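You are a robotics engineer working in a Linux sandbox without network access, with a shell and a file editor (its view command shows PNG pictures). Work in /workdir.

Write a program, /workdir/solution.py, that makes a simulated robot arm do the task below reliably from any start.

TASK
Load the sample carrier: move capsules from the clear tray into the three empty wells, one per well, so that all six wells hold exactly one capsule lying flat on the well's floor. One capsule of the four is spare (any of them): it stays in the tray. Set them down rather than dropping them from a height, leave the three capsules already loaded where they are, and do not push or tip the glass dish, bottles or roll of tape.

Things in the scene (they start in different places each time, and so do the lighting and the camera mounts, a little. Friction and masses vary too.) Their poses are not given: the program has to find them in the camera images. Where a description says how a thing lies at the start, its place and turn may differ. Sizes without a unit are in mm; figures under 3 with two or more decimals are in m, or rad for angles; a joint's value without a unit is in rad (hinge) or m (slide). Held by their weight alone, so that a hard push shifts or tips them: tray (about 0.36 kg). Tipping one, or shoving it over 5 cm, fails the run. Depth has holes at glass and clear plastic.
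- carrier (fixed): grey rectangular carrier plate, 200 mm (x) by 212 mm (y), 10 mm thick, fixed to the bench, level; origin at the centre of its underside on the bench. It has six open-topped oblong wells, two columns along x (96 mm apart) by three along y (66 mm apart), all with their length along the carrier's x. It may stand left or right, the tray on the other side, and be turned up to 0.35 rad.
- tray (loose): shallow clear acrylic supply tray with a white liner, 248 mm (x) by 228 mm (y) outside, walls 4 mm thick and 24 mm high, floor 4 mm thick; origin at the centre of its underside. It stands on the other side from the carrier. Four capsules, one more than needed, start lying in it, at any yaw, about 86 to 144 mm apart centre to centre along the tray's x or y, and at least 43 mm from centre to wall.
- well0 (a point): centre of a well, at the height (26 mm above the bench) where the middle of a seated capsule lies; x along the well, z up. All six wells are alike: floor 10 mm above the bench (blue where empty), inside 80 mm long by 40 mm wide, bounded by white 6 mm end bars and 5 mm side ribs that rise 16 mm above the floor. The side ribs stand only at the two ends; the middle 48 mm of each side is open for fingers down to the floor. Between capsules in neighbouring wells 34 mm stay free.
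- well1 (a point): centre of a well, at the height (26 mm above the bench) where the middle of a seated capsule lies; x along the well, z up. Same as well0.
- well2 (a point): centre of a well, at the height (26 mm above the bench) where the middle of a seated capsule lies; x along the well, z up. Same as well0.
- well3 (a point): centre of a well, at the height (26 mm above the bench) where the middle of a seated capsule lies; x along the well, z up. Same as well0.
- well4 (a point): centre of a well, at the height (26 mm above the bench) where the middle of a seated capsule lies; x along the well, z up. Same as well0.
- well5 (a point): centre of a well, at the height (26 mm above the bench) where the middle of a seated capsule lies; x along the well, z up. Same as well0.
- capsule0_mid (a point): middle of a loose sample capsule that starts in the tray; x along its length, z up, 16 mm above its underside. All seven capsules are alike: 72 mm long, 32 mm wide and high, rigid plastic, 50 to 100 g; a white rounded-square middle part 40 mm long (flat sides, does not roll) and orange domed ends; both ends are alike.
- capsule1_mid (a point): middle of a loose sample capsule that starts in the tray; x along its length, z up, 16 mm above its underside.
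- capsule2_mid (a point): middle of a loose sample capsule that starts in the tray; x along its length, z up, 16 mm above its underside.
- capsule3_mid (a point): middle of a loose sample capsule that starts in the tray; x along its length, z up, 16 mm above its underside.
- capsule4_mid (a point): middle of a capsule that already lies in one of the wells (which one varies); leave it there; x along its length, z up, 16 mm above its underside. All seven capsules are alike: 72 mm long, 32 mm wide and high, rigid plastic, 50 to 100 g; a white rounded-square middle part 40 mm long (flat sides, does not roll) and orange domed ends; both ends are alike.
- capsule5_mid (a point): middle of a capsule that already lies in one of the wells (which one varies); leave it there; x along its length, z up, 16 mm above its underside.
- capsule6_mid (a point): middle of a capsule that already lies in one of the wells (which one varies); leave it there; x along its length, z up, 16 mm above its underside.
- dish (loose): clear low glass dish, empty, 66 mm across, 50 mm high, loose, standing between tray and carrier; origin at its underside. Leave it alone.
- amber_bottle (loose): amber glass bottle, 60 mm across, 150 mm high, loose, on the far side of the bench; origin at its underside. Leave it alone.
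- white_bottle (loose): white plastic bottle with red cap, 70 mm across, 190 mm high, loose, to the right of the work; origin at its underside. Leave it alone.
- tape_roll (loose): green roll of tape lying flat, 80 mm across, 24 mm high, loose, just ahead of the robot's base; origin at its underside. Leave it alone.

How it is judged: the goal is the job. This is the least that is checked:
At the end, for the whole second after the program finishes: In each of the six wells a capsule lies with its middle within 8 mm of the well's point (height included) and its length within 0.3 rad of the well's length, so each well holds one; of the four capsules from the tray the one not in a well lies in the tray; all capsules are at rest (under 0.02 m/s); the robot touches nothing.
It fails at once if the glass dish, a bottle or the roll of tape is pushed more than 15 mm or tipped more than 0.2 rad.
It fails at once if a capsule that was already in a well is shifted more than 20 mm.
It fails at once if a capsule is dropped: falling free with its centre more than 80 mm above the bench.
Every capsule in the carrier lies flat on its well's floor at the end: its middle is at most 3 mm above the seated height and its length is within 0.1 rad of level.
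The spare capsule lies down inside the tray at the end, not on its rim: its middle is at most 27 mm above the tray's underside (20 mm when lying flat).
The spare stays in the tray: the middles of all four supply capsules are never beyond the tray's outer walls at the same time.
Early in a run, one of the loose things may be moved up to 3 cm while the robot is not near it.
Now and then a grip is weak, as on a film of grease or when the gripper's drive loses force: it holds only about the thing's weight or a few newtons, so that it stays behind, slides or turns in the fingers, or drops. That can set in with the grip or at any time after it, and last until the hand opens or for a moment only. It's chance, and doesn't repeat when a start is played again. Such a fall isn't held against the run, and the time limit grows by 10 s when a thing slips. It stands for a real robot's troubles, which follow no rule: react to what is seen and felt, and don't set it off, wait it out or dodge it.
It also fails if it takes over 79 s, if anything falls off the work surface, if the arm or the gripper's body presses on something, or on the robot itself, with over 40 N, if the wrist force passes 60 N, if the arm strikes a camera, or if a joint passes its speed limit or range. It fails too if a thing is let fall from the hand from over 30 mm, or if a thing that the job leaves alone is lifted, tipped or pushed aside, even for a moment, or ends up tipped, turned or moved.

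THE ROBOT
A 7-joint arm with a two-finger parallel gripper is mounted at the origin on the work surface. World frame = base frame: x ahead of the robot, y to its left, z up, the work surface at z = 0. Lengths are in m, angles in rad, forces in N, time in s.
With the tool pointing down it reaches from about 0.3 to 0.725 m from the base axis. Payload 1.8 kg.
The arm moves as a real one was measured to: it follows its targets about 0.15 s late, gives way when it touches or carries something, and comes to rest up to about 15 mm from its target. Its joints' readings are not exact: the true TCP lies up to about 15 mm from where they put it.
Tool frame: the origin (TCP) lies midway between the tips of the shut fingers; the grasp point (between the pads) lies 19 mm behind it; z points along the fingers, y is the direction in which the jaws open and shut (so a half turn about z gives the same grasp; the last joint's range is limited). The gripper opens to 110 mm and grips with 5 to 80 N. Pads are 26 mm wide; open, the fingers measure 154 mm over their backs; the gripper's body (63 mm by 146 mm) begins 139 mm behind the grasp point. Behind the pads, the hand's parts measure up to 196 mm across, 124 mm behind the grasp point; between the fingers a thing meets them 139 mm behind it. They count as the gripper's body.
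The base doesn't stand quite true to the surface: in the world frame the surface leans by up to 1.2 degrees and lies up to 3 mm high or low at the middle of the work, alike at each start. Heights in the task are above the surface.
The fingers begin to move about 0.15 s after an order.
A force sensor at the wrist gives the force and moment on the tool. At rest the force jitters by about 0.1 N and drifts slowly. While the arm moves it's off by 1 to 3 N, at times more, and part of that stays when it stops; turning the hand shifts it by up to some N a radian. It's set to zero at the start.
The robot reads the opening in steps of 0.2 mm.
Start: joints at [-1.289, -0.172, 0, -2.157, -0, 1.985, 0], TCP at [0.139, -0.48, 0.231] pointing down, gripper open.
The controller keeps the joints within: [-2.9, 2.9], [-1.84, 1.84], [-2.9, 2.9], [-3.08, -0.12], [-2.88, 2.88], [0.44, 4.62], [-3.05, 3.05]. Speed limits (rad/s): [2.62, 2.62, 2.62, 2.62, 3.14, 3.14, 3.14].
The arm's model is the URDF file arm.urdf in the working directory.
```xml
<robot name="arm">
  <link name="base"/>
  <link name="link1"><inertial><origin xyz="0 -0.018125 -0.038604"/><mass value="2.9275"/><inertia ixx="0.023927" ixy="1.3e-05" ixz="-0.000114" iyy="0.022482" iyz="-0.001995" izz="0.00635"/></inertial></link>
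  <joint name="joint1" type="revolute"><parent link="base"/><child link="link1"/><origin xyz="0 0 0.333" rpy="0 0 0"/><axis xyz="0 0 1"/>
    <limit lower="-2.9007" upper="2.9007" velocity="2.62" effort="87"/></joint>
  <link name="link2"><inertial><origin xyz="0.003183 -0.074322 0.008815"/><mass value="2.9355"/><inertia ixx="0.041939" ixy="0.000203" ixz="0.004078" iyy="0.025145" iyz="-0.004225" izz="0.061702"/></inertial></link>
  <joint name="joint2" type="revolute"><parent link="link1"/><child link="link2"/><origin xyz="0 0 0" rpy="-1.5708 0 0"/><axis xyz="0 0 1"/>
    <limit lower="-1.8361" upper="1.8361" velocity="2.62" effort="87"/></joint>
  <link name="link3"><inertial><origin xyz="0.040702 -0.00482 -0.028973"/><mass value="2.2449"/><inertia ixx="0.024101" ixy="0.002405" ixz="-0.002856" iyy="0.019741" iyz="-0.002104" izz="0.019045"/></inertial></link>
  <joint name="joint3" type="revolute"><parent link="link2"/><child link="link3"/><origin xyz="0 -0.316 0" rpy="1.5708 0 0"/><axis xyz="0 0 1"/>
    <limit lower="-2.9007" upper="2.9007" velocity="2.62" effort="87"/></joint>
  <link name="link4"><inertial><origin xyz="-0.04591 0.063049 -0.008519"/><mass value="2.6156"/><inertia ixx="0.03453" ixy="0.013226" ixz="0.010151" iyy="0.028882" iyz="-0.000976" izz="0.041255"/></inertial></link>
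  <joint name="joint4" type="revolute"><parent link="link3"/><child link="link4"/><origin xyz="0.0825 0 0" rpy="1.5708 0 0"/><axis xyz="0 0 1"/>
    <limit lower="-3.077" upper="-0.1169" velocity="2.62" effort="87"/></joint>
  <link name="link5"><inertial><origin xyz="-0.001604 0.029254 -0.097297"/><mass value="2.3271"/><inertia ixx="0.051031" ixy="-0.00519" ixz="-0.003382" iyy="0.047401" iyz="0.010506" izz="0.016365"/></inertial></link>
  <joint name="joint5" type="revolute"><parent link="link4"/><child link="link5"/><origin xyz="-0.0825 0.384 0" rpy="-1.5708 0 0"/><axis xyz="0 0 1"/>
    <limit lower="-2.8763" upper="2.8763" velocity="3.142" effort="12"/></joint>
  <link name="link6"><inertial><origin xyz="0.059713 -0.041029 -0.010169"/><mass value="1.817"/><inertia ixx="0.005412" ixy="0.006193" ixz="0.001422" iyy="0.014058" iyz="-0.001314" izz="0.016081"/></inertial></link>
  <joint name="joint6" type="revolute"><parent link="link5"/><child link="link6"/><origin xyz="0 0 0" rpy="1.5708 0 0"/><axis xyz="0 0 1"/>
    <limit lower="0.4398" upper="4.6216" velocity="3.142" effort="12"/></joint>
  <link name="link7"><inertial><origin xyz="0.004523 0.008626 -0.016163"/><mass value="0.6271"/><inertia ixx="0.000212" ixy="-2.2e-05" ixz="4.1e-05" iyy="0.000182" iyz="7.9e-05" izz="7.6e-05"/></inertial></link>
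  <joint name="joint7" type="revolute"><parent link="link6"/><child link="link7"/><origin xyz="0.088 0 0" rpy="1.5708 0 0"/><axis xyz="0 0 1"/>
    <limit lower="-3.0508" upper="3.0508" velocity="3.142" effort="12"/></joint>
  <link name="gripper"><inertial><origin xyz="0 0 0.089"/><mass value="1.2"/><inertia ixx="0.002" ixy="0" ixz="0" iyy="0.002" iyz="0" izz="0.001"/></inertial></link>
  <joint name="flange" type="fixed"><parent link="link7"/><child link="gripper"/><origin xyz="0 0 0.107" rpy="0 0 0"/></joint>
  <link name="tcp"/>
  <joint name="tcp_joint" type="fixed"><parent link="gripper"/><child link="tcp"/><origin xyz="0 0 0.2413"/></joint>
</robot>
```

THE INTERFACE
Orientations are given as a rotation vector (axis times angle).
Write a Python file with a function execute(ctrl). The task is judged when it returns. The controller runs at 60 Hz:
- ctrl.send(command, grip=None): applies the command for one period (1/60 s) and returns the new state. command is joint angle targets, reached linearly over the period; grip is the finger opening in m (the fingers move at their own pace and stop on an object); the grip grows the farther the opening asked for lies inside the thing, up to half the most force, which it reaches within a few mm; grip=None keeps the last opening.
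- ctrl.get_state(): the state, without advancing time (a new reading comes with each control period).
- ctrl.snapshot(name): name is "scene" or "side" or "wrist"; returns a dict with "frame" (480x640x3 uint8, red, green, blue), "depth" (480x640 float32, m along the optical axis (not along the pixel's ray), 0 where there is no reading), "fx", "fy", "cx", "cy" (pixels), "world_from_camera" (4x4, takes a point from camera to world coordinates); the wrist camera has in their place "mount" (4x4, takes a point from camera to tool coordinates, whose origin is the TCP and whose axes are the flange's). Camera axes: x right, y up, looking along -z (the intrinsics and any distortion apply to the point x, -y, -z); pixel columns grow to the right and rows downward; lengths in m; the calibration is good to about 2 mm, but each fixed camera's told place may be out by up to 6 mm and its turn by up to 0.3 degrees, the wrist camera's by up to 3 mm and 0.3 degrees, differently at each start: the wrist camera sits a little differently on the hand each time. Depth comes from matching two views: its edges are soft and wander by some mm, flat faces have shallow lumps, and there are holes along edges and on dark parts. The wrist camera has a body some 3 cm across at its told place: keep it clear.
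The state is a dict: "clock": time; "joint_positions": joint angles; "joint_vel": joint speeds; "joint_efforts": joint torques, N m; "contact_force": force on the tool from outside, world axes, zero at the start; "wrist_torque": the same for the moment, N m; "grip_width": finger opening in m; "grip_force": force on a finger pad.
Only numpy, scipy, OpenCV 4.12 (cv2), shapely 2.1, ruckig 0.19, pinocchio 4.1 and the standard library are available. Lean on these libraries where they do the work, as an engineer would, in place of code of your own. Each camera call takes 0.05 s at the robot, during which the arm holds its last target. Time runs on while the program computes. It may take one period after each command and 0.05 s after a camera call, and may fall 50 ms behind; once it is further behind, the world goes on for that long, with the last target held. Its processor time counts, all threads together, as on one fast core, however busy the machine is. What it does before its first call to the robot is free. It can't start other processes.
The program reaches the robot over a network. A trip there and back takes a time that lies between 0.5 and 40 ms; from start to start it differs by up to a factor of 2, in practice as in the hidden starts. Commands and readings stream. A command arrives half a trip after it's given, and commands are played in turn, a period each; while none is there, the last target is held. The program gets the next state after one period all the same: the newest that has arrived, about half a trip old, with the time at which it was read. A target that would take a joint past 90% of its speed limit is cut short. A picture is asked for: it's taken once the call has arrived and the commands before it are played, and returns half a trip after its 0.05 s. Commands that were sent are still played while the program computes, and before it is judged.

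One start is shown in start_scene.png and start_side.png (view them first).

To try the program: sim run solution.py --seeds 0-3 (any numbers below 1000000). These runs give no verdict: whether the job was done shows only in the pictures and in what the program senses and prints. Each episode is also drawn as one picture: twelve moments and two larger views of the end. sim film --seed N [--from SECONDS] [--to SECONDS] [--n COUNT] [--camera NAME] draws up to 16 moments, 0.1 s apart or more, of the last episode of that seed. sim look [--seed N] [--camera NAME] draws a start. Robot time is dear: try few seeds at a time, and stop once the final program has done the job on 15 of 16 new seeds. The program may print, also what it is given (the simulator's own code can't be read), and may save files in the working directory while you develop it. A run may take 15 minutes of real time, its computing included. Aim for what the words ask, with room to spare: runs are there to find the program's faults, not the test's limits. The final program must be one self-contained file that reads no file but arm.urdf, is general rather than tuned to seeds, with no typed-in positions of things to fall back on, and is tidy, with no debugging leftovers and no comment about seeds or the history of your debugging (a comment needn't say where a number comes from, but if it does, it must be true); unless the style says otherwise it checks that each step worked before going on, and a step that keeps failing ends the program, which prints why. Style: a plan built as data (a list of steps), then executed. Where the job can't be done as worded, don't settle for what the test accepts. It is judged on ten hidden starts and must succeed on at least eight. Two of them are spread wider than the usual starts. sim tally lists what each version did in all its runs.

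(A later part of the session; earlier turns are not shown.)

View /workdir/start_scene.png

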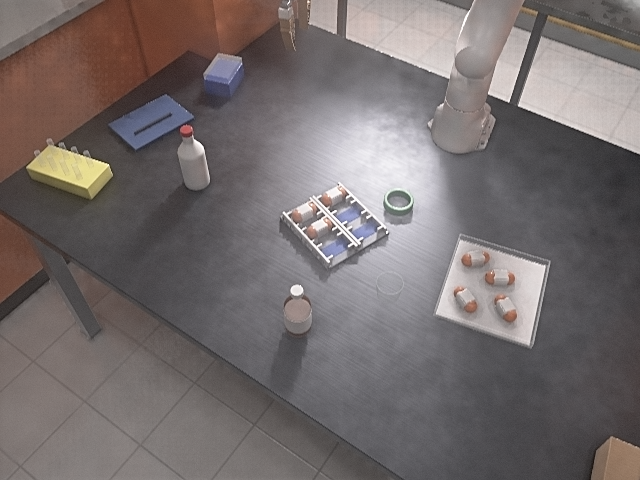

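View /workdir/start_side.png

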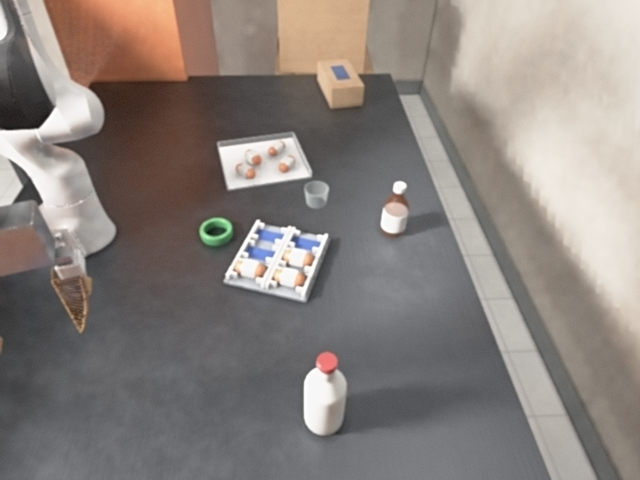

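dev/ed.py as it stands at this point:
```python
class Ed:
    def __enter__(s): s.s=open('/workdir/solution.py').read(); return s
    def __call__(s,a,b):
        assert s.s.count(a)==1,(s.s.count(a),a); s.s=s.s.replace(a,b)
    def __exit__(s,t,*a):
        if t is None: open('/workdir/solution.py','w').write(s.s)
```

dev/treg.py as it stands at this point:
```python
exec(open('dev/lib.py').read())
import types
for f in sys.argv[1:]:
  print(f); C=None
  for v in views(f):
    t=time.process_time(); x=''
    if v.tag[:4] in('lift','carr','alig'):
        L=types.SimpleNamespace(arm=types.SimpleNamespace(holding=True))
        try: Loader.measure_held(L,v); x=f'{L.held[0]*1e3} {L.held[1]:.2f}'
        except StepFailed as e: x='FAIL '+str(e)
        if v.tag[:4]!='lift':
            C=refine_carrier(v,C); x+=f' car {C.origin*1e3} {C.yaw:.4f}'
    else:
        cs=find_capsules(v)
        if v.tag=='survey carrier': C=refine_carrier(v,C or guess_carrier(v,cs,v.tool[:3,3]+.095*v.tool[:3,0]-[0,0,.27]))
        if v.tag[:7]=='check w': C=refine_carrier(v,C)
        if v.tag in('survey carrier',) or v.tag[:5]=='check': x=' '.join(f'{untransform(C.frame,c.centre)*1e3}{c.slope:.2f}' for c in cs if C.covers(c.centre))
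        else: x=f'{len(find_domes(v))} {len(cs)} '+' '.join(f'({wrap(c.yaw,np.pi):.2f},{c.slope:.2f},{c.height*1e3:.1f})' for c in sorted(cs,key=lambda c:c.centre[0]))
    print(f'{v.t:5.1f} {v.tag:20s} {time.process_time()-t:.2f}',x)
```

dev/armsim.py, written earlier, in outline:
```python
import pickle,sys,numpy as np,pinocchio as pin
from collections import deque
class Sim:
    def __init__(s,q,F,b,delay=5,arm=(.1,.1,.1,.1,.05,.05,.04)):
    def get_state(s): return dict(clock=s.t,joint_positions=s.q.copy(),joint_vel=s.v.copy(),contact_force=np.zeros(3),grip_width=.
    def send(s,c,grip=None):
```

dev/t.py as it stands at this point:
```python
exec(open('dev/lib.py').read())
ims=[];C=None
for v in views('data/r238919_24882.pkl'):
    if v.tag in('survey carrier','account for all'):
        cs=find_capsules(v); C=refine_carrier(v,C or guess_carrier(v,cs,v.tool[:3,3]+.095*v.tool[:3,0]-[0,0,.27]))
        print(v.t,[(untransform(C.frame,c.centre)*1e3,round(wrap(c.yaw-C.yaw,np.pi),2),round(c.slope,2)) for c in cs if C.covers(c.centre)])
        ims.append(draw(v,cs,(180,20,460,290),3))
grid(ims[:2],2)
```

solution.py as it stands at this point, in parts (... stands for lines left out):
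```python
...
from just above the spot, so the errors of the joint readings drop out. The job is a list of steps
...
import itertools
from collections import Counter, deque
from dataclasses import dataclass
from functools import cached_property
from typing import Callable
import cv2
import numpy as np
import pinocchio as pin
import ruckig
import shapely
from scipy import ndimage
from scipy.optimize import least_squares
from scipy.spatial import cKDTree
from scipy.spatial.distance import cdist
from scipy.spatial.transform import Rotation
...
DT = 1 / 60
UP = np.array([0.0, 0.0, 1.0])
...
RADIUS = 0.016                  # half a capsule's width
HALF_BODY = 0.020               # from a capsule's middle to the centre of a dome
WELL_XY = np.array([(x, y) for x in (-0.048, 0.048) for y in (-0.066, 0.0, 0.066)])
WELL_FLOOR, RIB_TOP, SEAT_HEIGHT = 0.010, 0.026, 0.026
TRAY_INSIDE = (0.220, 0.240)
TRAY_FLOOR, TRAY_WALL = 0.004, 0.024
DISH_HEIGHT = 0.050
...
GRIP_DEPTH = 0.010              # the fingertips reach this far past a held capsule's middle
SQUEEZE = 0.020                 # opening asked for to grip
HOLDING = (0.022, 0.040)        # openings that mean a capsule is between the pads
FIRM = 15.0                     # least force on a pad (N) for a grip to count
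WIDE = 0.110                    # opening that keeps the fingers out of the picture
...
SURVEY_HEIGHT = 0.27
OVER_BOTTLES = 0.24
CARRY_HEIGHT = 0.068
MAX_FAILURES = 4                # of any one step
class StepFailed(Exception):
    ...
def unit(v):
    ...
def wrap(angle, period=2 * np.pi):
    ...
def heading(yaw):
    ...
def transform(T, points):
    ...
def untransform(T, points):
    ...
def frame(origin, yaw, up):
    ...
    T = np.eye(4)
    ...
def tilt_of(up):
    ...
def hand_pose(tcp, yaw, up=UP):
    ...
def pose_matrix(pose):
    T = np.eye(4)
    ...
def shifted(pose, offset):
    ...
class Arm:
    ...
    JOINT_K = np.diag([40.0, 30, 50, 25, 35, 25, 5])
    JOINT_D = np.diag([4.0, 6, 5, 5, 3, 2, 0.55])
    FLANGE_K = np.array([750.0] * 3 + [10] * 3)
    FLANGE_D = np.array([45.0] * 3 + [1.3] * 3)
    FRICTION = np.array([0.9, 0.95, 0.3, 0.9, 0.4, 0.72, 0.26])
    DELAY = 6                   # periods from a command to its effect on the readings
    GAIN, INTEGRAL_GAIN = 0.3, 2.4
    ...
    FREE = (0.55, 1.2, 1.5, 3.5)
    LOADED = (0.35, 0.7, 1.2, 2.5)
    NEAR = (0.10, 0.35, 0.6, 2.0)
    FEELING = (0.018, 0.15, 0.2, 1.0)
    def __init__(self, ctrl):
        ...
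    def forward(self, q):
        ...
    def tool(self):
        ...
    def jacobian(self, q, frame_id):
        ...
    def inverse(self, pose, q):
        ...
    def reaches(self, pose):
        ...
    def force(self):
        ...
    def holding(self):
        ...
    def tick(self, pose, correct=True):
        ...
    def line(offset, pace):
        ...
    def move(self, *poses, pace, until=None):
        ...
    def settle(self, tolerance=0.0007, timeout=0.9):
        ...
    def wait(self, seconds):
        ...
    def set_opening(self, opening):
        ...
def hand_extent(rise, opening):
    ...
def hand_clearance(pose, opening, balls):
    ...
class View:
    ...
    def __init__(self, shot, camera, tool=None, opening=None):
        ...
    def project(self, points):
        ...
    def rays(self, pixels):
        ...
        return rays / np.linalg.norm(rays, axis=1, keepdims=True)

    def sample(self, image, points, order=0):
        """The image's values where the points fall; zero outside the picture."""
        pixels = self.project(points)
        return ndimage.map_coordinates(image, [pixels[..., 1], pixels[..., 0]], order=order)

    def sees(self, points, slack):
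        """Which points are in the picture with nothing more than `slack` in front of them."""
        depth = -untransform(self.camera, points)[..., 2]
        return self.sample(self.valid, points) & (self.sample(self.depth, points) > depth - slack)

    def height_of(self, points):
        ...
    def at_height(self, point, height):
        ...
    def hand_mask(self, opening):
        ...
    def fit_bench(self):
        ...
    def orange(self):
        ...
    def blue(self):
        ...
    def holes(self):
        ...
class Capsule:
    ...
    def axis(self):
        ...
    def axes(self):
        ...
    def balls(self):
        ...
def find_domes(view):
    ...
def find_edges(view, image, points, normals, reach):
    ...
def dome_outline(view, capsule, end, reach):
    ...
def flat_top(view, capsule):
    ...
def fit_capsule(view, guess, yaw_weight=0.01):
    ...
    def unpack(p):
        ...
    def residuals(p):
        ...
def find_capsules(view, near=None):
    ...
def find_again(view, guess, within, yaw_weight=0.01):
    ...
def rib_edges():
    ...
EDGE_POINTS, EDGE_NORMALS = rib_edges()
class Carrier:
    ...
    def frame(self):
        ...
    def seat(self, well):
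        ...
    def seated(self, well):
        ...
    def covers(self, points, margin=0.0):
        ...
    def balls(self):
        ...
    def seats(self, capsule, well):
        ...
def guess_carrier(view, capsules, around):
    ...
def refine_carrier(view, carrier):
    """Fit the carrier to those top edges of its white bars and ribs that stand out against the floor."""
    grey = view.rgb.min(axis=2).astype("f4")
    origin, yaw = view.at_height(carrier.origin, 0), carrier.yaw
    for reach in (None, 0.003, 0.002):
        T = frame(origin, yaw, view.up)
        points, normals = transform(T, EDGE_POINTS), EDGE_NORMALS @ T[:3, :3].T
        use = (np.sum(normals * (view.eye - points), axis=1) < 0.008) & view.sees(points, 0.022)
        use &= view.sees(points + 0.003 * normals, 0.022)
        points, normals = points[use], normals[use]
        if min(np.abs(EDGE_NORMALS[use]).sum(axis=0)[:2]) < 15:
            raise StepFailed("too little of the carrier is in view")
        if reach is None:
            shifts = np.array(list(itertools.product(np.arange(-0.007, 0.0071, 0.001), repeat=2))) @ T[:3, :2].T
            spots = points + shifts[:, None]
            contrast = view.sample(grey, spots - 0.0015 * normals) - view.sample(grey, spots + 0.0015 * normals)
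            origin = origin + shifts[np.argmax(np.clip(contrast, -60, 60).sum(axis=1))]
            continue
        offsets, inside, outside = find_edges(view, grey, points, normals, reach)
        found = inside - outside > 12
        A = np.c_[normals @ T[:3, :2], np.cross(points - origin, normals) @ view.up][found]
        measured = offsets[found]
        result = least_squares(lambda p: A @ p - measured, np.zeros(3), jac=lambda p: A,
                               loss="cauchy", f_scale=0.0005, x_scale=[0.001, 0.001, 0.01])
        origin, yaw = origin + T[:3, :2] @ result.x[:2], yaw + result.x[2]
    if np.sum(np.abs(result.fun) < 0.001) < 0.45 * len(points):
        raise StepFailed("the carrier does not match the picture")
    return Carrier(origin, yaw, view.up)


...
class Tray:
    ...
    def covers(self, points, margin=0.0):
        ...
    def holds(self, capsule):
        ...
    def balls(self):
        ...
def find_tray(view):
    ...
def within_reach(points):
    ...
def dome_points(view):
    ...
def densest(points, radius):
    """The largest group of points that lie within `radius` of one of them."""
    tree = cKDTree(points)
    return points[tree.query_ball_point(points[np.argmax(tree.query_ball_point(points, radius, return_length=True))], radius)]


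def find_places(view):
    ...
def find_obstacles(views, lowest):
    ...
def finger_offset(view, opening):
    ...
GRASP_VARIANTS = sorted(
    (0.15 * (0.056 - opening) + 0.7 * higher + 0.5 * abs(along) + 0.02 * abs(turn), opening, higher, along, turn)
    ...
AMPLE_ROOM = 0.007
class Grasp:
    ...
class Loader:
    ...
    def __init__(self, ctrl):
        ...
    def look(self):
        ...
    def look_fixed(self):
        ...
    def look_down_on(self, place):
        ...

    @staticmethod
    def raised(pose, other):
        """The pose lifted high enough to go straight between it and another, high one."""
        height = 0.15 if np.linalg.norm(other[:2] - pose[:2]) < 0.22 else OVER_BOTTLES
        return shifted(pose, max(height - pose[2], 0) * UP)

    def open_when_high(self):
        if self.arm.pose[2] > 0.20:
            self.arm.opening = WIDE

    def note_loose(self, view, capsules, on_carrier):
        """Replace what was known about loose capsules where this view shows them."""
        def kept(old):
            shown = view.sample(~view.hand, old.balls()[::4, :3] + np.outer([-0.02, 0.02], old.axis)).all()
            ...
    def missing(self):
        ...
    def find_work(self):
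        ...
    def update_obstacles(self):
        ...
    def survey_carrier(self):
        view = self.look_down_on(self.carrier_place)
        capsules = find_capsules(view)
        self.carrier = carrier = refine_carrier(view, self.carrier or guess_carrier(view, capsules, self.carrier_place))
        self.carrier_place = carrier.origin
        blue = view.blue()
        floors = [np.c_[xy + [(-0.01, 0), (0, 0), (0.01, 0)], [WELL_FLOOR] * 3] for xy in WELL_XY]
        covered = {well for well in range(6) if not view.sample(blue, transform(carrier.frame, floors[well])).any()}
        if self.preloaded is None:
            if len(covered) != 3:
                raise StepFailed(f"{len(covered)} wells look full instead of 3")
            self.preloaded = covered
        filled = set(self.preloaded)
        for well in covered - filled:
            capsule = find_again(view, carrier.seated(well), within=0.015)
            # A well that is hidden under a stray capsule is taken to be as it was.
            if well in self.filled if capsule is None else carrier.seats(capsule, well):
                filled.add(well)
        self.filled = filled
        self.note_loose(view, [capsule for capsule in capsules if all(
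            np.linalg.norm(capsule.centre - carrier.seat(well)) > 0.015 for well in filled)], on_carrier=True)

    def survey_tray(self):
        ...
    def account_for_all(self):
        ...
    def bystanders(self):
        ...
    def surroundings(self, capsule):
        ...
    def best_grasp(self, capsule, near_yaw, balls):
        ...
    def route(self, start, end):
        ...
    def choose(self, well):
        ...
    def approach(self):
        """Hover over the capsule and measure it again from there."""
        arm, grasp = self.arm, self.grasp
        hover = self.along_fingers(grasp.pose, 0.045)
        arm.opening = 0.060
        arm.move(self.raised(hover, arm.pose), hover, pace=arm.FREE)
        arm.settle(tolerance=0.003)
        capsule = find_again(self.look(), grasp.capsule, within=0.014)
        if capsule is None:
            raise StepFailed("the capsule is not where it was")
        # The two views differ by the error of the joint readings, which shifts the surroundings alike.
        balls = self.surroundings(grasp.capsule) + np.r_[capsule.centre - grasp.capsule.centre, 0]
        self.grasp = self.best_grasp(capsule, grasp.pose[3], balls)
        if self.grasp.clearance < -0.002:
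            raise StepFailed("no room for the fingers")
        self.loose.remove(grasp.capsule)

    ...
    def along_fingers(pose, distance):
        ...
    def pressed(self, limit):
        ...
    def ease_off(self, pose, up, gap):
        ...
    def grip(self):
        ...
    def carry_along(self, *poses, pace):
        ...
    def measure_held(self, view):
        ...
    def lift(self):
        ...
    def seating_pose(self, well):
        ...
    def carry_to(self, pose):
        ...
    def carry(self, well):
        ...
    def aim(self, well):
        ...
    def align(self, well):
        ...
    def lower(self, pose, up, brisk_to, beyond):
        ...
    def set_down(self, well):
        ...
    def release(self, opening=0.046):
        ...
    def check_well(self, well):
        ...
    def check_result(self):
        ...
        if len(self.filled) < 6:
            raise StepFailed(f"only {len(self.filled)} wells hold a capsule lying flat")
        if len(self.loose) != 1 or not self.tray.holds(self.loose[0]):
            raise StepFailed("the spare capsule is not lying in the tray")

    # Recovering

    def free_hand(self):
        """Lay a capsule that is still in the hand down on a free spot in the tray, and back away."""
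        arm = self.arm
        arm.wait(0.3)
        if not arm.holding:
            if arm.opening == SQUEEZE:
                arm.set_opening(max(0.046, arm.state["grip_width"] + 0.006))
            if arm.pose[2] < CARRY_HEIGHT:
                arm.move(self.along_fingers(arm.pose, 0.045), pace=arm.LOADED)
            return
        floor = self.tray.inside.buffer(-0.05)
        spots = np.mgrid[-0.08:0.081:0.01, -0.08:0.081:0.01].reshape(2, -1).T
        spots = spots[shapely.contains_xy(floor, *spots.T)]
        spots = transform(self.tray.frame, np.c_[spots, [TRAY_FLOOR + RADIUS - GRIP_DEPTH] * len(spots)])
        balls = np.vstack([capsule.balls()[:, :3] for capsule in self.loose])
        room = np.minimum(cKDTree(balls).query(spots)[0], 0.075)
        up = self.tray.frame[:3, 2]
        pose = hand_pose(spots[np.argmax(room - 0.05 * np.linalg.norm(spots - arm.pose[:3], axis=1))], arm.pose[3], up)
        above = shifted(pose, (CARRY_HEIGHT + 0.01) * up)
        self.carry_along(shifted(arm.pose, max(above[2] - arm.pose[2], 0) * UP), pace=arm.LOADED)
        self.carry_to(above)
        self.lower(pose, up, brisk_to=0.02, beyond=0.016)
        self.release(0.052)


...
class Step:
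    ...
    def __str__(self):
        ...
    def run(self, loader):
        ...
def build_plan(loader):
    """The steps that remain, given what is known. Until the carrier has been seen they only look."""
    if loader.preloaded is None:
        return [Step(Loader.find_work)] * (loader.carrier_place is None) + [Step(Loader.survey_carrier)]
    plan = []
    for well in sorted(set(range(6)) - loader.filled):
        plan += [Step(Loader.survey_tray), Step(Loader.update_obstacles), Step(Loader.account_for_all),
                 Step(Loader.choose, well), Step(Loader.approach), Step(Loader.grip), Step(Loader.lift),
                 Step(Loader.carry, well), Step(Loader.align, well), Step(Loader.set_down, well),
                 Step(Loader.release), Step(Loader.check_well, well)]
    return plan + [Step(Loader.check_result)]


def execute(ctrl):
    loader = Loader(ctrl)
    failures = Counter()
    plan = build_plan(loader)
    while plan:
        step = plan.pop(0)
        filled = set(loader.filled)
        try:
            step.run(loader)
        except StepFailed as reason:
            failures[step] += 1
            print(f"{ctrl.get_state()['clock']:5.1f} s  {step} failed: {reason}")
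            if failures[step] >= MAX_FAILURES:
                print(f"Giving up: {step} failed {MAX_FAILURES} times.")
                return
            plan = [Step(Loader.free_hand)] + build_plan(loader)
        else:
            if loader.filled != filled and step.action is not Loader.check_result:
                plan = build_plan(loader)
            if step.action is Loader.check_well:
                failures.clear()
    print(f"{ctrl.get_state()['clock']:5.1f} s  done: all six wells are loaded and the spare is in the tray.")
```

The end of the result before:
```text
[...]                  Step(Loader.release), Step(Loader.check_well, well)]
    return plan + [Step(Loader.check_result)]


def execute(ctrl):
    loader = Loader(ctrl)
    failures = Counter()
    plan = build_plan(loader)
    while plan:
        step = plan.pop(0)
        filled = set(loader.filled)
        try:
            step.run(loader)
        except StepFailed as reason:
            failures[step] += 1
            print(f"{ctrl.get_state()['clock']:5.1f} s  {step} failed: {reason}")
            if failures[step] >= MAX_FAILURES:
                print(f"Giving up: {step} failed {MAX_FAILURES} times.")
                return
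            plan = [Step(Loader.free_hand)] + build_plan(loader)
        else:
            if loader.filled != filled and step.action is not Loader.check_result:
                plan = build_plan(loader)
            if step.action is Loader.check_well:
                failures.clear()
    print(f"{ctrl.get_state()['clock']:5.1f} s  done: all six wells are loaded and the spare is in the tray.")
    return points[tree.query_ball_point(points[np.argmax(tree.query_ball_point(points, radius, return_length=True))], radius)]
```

```bash
cd /workdir; PYTHONPATH=dev python3 - <<'E'
from ed import Ed
with Ed() as rep:
    rep("np.arange(-0.007, 0.0071, 0.001)","np.linspace(-0.011, 0.011, 23)")
    rep("grasp.capsule, within=0.014)","grasp.capsule, within=0.02)")
    rep('''    return points[tree.query_ball_point(points[np.argmax(tree.query_ball_point(points, radius, return_length=True))], radius)]
''','''    hub = points[np.argmax(tree.query_ball_point(points, radius, return_length=True))]
    return points[tree.query_ball_point(hub, radius)]
''')
    rep('''        return [Step(Loader.find_work)] * (loader.carrier_place is None) + [Step(Loader.survey_carrier)]
''','''        first = [Step(Loader.find_work)] if loader.carrier_place is None else []
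        return first + [Step(Loader.survey_carrier)]
''')
    rep('''            # A well that is hidden under a stray capsule is taken to be as it was.
            if well in self.filled if capsule is None else carrier.seats(capsule, well):
                filled.add(well)
''','''            if capsule is not None and carrier.seats(capsule, well):
                filled.add(well)
            elif capsule is None and well in self.filled:       # hidden under a stray capsule
                filled.add(well)
''')
    s=rep.s
    a=s.index('    def free_hand'); b=s.index('# ---',a)
    rep.s=s[:a]+'''    def free_spot(self):
        """A pose of the hand that lays its capsule in the tray, away from the walls and the other capsules."""
        spots = np.mgrid[-0.08:0.081:0.01, -0.08:0.081:0.01].reshape(2, -1).T
        spots = spots[shapely.contains_xy(self.tray.inside.buffer(-0.05), *spots.T)]
        spots = transform(self.tray.frame, np.c_[spots, [TRAY_FLOOR + RADIUS - GRIP_DEPTH] * len(spots)])
        others = np.vstack([capsule.balls()[:, :3] for capsule in self.loose])
        room = np.minimum(cdist(spots, others).min(axis=1), 0.075)
        best = np.argmax(room - 0.05 * np.linalg.norm(spots - self.arm.pose[:3], axis=1))
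        return hand_pose(spots[best], self.arm.pose[3], self.tray.frame[:3, 2])

    def free_hand(self):
        """Lay a capsule that is still in the hand back in the tray, and back away."""
        arm = self.arm
        arm.wait(0.3)
        if arm.holding:
            pose, up = self.free_spot(), self.tray.frame[:3, 2]
            above = shifted(pose, (CARRY_HEIGHT + 0.01) * up)
            self.carry_along(shifted(arm.pose, max(above[2] - arm.pose[2], 0) * UP), pace=arm.LOADED)
            self.carry_to(above)
            if self.lower(pose, up, brisk_to=0.02, beyond=0.016) > 0.032:
                raise StepFailed("the hand was stopped too high above the tray to let go")
            self.release(0.052)
            return
        if arm.opening == SQUEEZE:
            arm.set_opening(max(0.046, arm.state["grip_width"] + 0.006))
        if arm.pose[2] < CARRY_HEIGHT:
            arm.move(self.along_fingers(arm.pose, 0.045), pace=arm.LOADED)


'''+s[b:]
    rep('''    def open_when_high(self):
''','''    def open_when_high(self):
        """Called along a move, which it never stops: opens wide once the fingers are above the bottles."""
''')
    rep("done: all six wells are loaded and the spare is in the tray.","done: all six wells are loaded, and the spare was left in the tray.")
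    rep('''    def sees(self, points, slack):''','''    def sees(self, points, slack):''')
E
awk 'length>120' solution.py; OMP_NUM_THREADS=1 python3 dev/treg.py data/r237*.pkl data/r2357*.pkl | grep -cE "FAIL"; sim run solution.py --seeds 100-107 2>&1 | cut -c1-200
```

```text
0
seed 100: ran (50.34 s, 0.49 s of it while the program computed)
  peaks (forces smoothed over 0.04 s; joint_speed as a share of its limit): {'wrist_N': 6.45, 'joint_speed': 0.63}
  printed:
     49.0 s  done: all six wells are loaded, and the spare was left in the tray.
seed 101: ran (49.35 s, 0.54 s of it while the program computed)
  peaks (forces smoothed over 0.04 s; joint_speed as a share of its limit): {'wrist_N': 6.43, 'joint_speed': 0.5}
  printed:
     48.0 s  done: all six wells are loaded, and the spare was left in the tray.
seed 102: ran (49.99 s, 0.46 s of it while the program computed)
  peaks (forces smoothed over 0.04 s; joint_speed as a share of its limit): {'wrist_N': 5.74, 'joint_speed': 0.67}
  printed:
     48.7 s  done: all six wells are loaded, and the spare was left in the tray.
seed 103: ran (49.58 s, 0.33 s of it while the program computed)
  peaks (forces smoothed over 0.04 s; joint_speed as a share of its limit): {'wrist_N': 6.31, 'joint_speed': 0.55}
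  printed:
     48.3 s  done: all six wells are loaded, and the spare was left in the tray.
seed 104: ran (49.78 s, 0.51 s of it while the program computed)
  peaks (forces smoothed over 0.04 s; joint_speed as a share of its limit): {'wrist_N': 6.68, 'joint_speed': 0.65}
  printed:
     48.5 s  done: all six wells are loaded, and the spare was left in the tray.
seed 105: ran (51.44 s, 0.42 s of it while the program computed)
  peaks (forces smoothed over 0.04 s; joint_speed as a share of its limit): {'wrist_N': 8.29, 'joint_speed': 0.65}
  printed:
     50.1 s  done: all six wells are loaded, and the spare was left in the tray.
seed 106: ran (51.56 s, 0.42 s of it while the program computed)
  peaks (forces smoothed over 0.04 s; joint_speed as a share of its limit): {'wrist_N': 6.0, 'joint_speed': 0.5}
  printed:
     50.2 s  done: all six wells are loaded, and the spare was left in the tray.
seed 107: ran (53.36 s, 0.53 s of it while the program computed)
  peaks (forces smoothed over 0.04 s; joint_speed as a share of its limit): {'wrist_N': 6.92, 'joint_speed': 0.66}
  printed:
     52.0 s  done: all six wells are loaded, and the spare was left in the tray.
seed 100 drawn, picture: /workdir/pics/film_23_100.png
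seed 101 drawn, picture: /workdir/pics/film_23_101.png
seed 102 drawn, picture: /workdir/pics/film_23_102.png
seed 103 drawn, picture: /workdir/pics/film_23_103.png
seed 104 drawn, picture: /workdir/pics/film_23_104.png
seed 105 drawn, picture: /workdir/pics/film_23_105.png
seed 106 drawn, picture: /workdir/pics/film_23_106.png
seed 107 drawn, picture: /workdir/pics/film_23_107.png
8 run
```

```bash
cd /workdir; sim run solution.py --seeds 108-115 2>&1 | cut -c1-200; sim tally; python3 - <<'E'
import cv2,glob,numpy as np
for n,r in((1,range(100,108)),(2,range(108,116))):
    ims=[]
    for s in r:
        im=cv2.imread(sorted(glob.glob(f'/workdir/pics/film_*_{s}.png'))[-1])[675:]; im=cv2.resize(im,None,fx=.8,fy=.8,interpolation=cv2.INTER_AREA); cv2.putText(im,str(s),(10,50),0,1,(0,255,0),2); ims.append(im)
    cv2.imwrite(f'/workdir/dev/m{n}.png',np.vstack([np.hstack(ims[i:i+2]) for i in range(0,8,2)]))
E
```

View /workdir/dev/m1.png

View /workdir/dev/m2.png

```text
seed 108: ran (50.11 s, 0.39 s of it while the program computed)
  peaks (forces smoothed over 0.04 s; joint_speed as a share of its limit): {'wrist_N': 5.62, 'joint_speed': 0.6}
  printed:
     48.8 s  done: all six wells are loaded, and the spare was left in the tray.
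seed 109: ran (52.43 s, 0.41 s of it while the program computed)
  peaks (forces smoothed over 0.04 s; joint_speed as a share of its limit): {'wrist_N': 7.7, 'joint_speed': 0.57}
  printed:
     51.1 s  done: all six wells are loaded, and the spare was left in the tray.
seed 110: ran (50.82 s, 0.57 s of it while the program computed)
  peaks (forces smoothed over 0.04 s; joint_speed as a share of its limit): {'wrist_N': 6.97, 'joint_speed': 0.54}
  printed:
     49.5 s  done: all six wells are loaded, and the spare was left in the tray.
seed 111: ran (58.22 s, 0.53 s of it while the program computed)
  peaks (forces smoothed over 0.04 s; joint_speed as a share of its limit): {'wrist_N': 7.03, 'joint_speed': 0.77}
  printed:
     24.9 s  lift failed: the capsule slipped out of the hand
     56.9 s  done: all six wells are loaded, and the spare was left in the tray.
seed 112: ran (50.63 s, 0.41 s of it while the program computed)
  peaks (forces smoothed over 0.04 s; joint_speed as a share of its limit): {'wrist_N': 7.11, 'joint_speed': 0.65}
  printed:
     49.3 s  done: all six wells are loaded, and the spare was left in the tray.
seed 113: ran (50.9 s, 0.58 s of it while the program computed)
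  peaks (forces smoothed over 0.04 s; joint_speed as a share of its limit): {'wrist_N': 5.87, 'joint_speed': 0.72}
  printed:
     49.6 s  done: all six wells are loaded, and the spare was left in the tray.
seed 114: ran (49.23 s, 0.51 s of it while the program computed)
  peaks (forces smoothed over 0.04 s; joint_speed as a share of its limit): {'wrist_N': 6.06, 'joint_speed': 0.48}
  printed:
     47.9 s  done: all six wells are loaded, and the spare was left in the tray.
seed 115: ran (48.5 s, 0.45 s of it while the program computed)
  peaks (forces smoothed over 0.04 s; joint_speed as a share of its limit): {'wrist_N': 6.26, 'joint_speed': 0.46}
  printed:
     47.2 s  done: all six wells are loaded, and the spare was left in the tray.
seed 108 drawn, picture: /workdir/pics/film_31_108.png
seed 109 drawn, picture: /workdir/pics/film_31_109.png
seed 110 drawn, picture: /workdir/pics/film_31_110.png
seed 111 drawn, picture: /workdir/pics/film_31_111.png
seed 112 drawn, picture: /workdir/pics/film_31_112.png
seed 113 drawn, picture: /workdir/pics/film_31_113.png
seed 114 drawn, picture: /workdir/pics/film_31_114.png
seed 115 drawn, picture: /workdir/pics/film_31_115.png
8 run
version 1, dev/explore.py: 2 runs, on seeds 1-2; peak wrist force 3 N, highest fall 0 mm, largest shift of a thing to be left alone 0 mm
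version 2, dev/run.py: 1 runs, on seeds 1; peak wrist force 6 N, highest fall 0 mm, largest shift of a thing to be left alone 0 mm
version 3, dev/run.py: 3 runs, on seeds 1-3; peak wrist force 6 N, highest fall 0 mm, largest shift of a thing to be left alone 0 mm
version 4, dev/run.py: 2 runs, on seeds 2-3; peak wrist force 6 N, highest fall 0 mm, largest shift of a thing to be left alone 0 mm
version 5, dev/run.py: 4 runs, on seeds 5,10,12,14; peak wrist force 7 N, highest fall 0 mm, largest shift of a thing to be left alone 0 mm
version 6, dev/sa.py: 1 runs, on seeds 6; peak wrist force 7 N, highest fall 2 mm, largest shift of a thing to be left alone 0 mm
version 7, dev/sb.py: 1 runs, on seeds 9; peak wrist force 14 N, highest fall 0 mm, largest shift of a thing to be left alone 0 mm
version 8, dev/sb.py: 1 runs, on seeds 9; peak wrist force 14 N, highest fall 1 mm, largest shift of a thing to be left alone 0 mm
version 9, solution.py as it stands: 16 runs, on seeds 100-115; peak wrist force 8 N, highest fall 0 mm, largest shift of a thing to be left alone 0 mm
```

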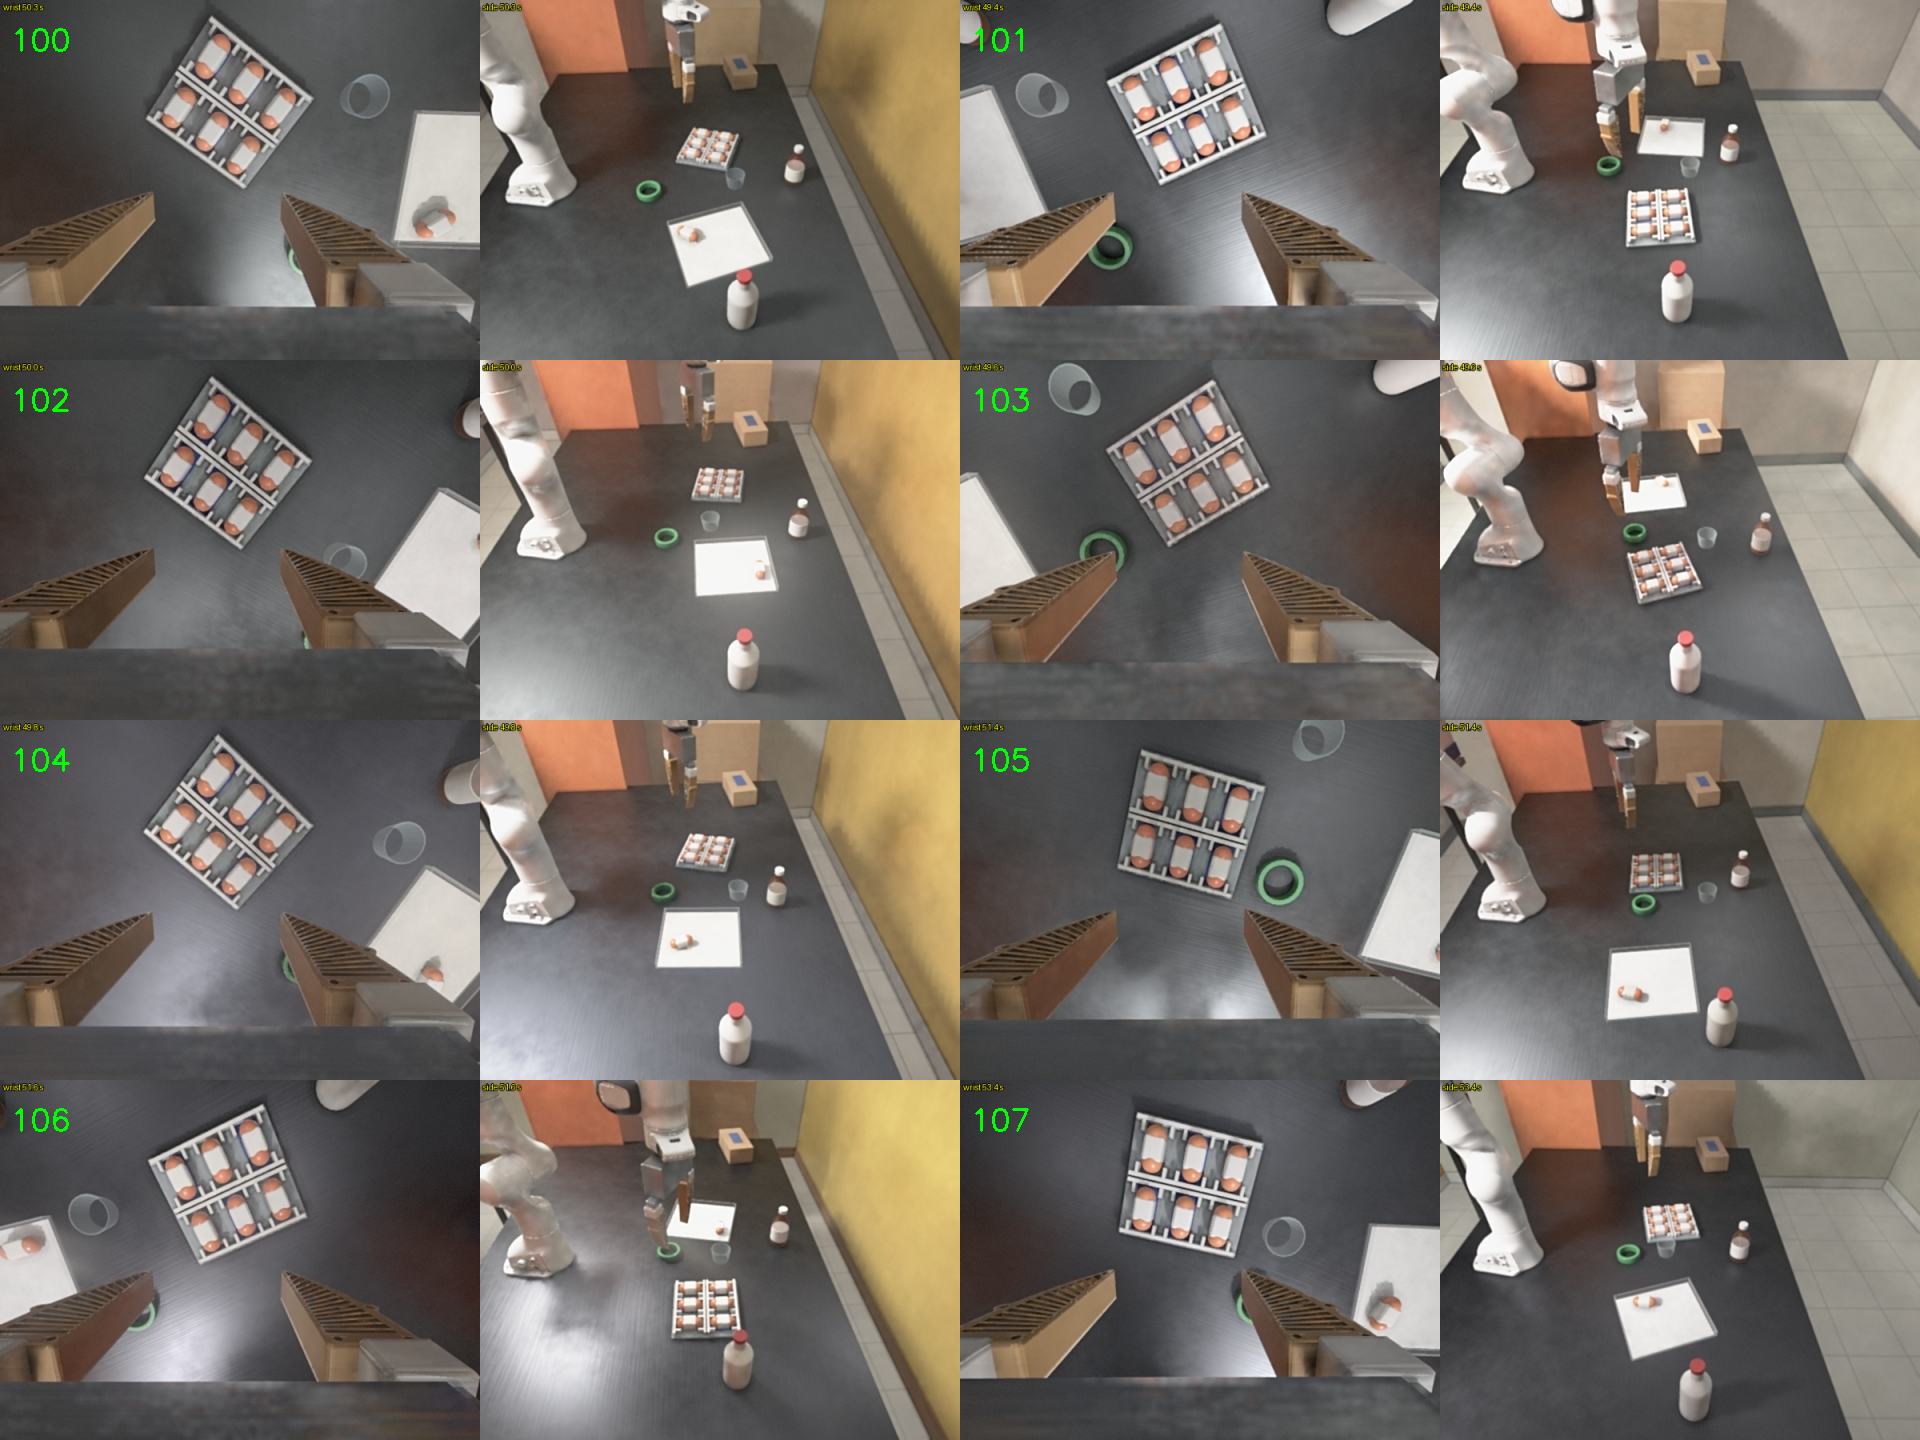

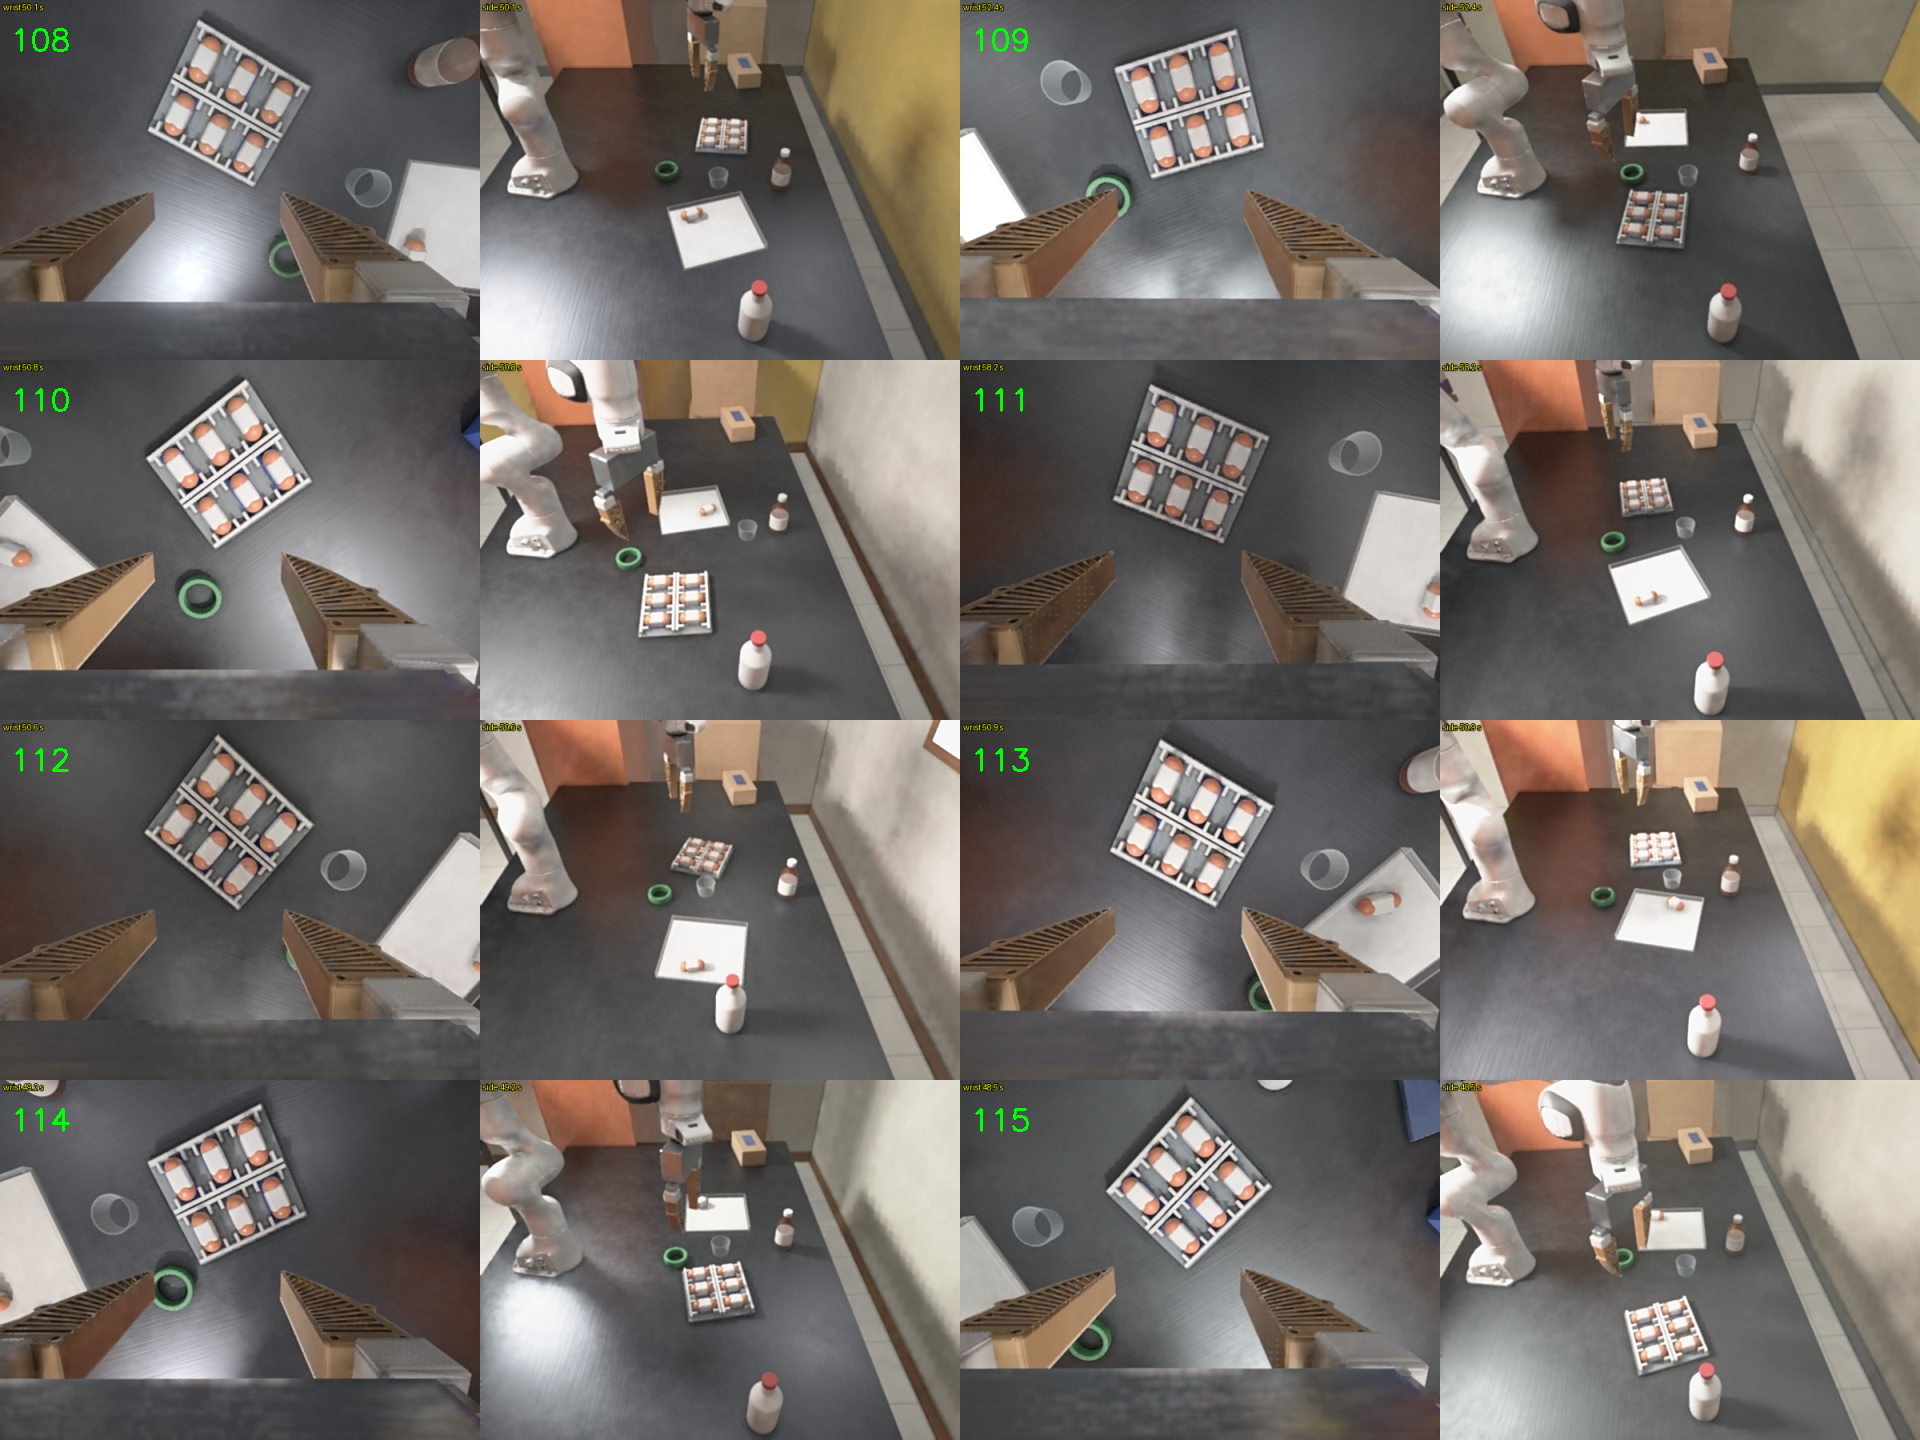

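```bash
cd /workdir; cat > dev/t.py <<'E'
exec(open('dev/lib.py').read())
import armsim as A
vs=[v for v in views(glob.glob('data/r237171*')[0]) if v.t<5]
class S(A.Sim):
    g=SQUEEZE
    def send(s,c,grip=None): s.g=grip; return super().send(c)
    def get_state(s):
        st=super().get_state(); st['grip_width']=max(s.g,.03); st['contact_force']=np.array([0,0,5.*(fk(s.q)[2,3]<.022)]); return st
L=Loader(S([-.6,.3,0,-2.3,0,2.6,-.6],[1.3,1,.3,1,.9,.8,.28],np.zeros(7))); L.arm.opening=SQUEEZE
v=vs[1]; L.carrier=refine_carrier(v,guess_carrier(v,find_capsules(v),v.tool[:3,3]+.095*v.tool[:3,0]-[0,0,.27]))
L.tray,_=find_tray(vs[2]); L.loose=[c for c in find_capsules(vs[2]) if L.tray.holds(c)][1:]
L.free_hand(); print(L.arm.pose*1e3,L.arm.opening,L.tray.covers(L.arm.pose[:3],-.04),min(np.linalg.norm((c.centre-L.arm.pose[:3])[:2]) for c in L.loose))
E
python3 dev/t.py; grep -niE "seed|debug|open\(|pickle" solution.py; python3 - <<'E'
import re
s=open('/workdir/solution.py').read()
print([n for n in set(re.findall(r'def (\w+)',s)+re.findall(r'^([A-Z_]+) =',s,re.M)) if len(re.findall(r'\b'+n+r'\b',s))<2])
E
sim tally | tail -1
```

```text
[601.4 139.1  70.8  -0.   12.4 -30.2] 0.052 True 0.09253206506379205
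['__str__', 'execute']
version 9, solution.py as it stands: 16 runs, on seeds 100-115; peak wrist force 8 N, highest fall 0 mm, largest shift of a thing to be left alone 0 mm
```

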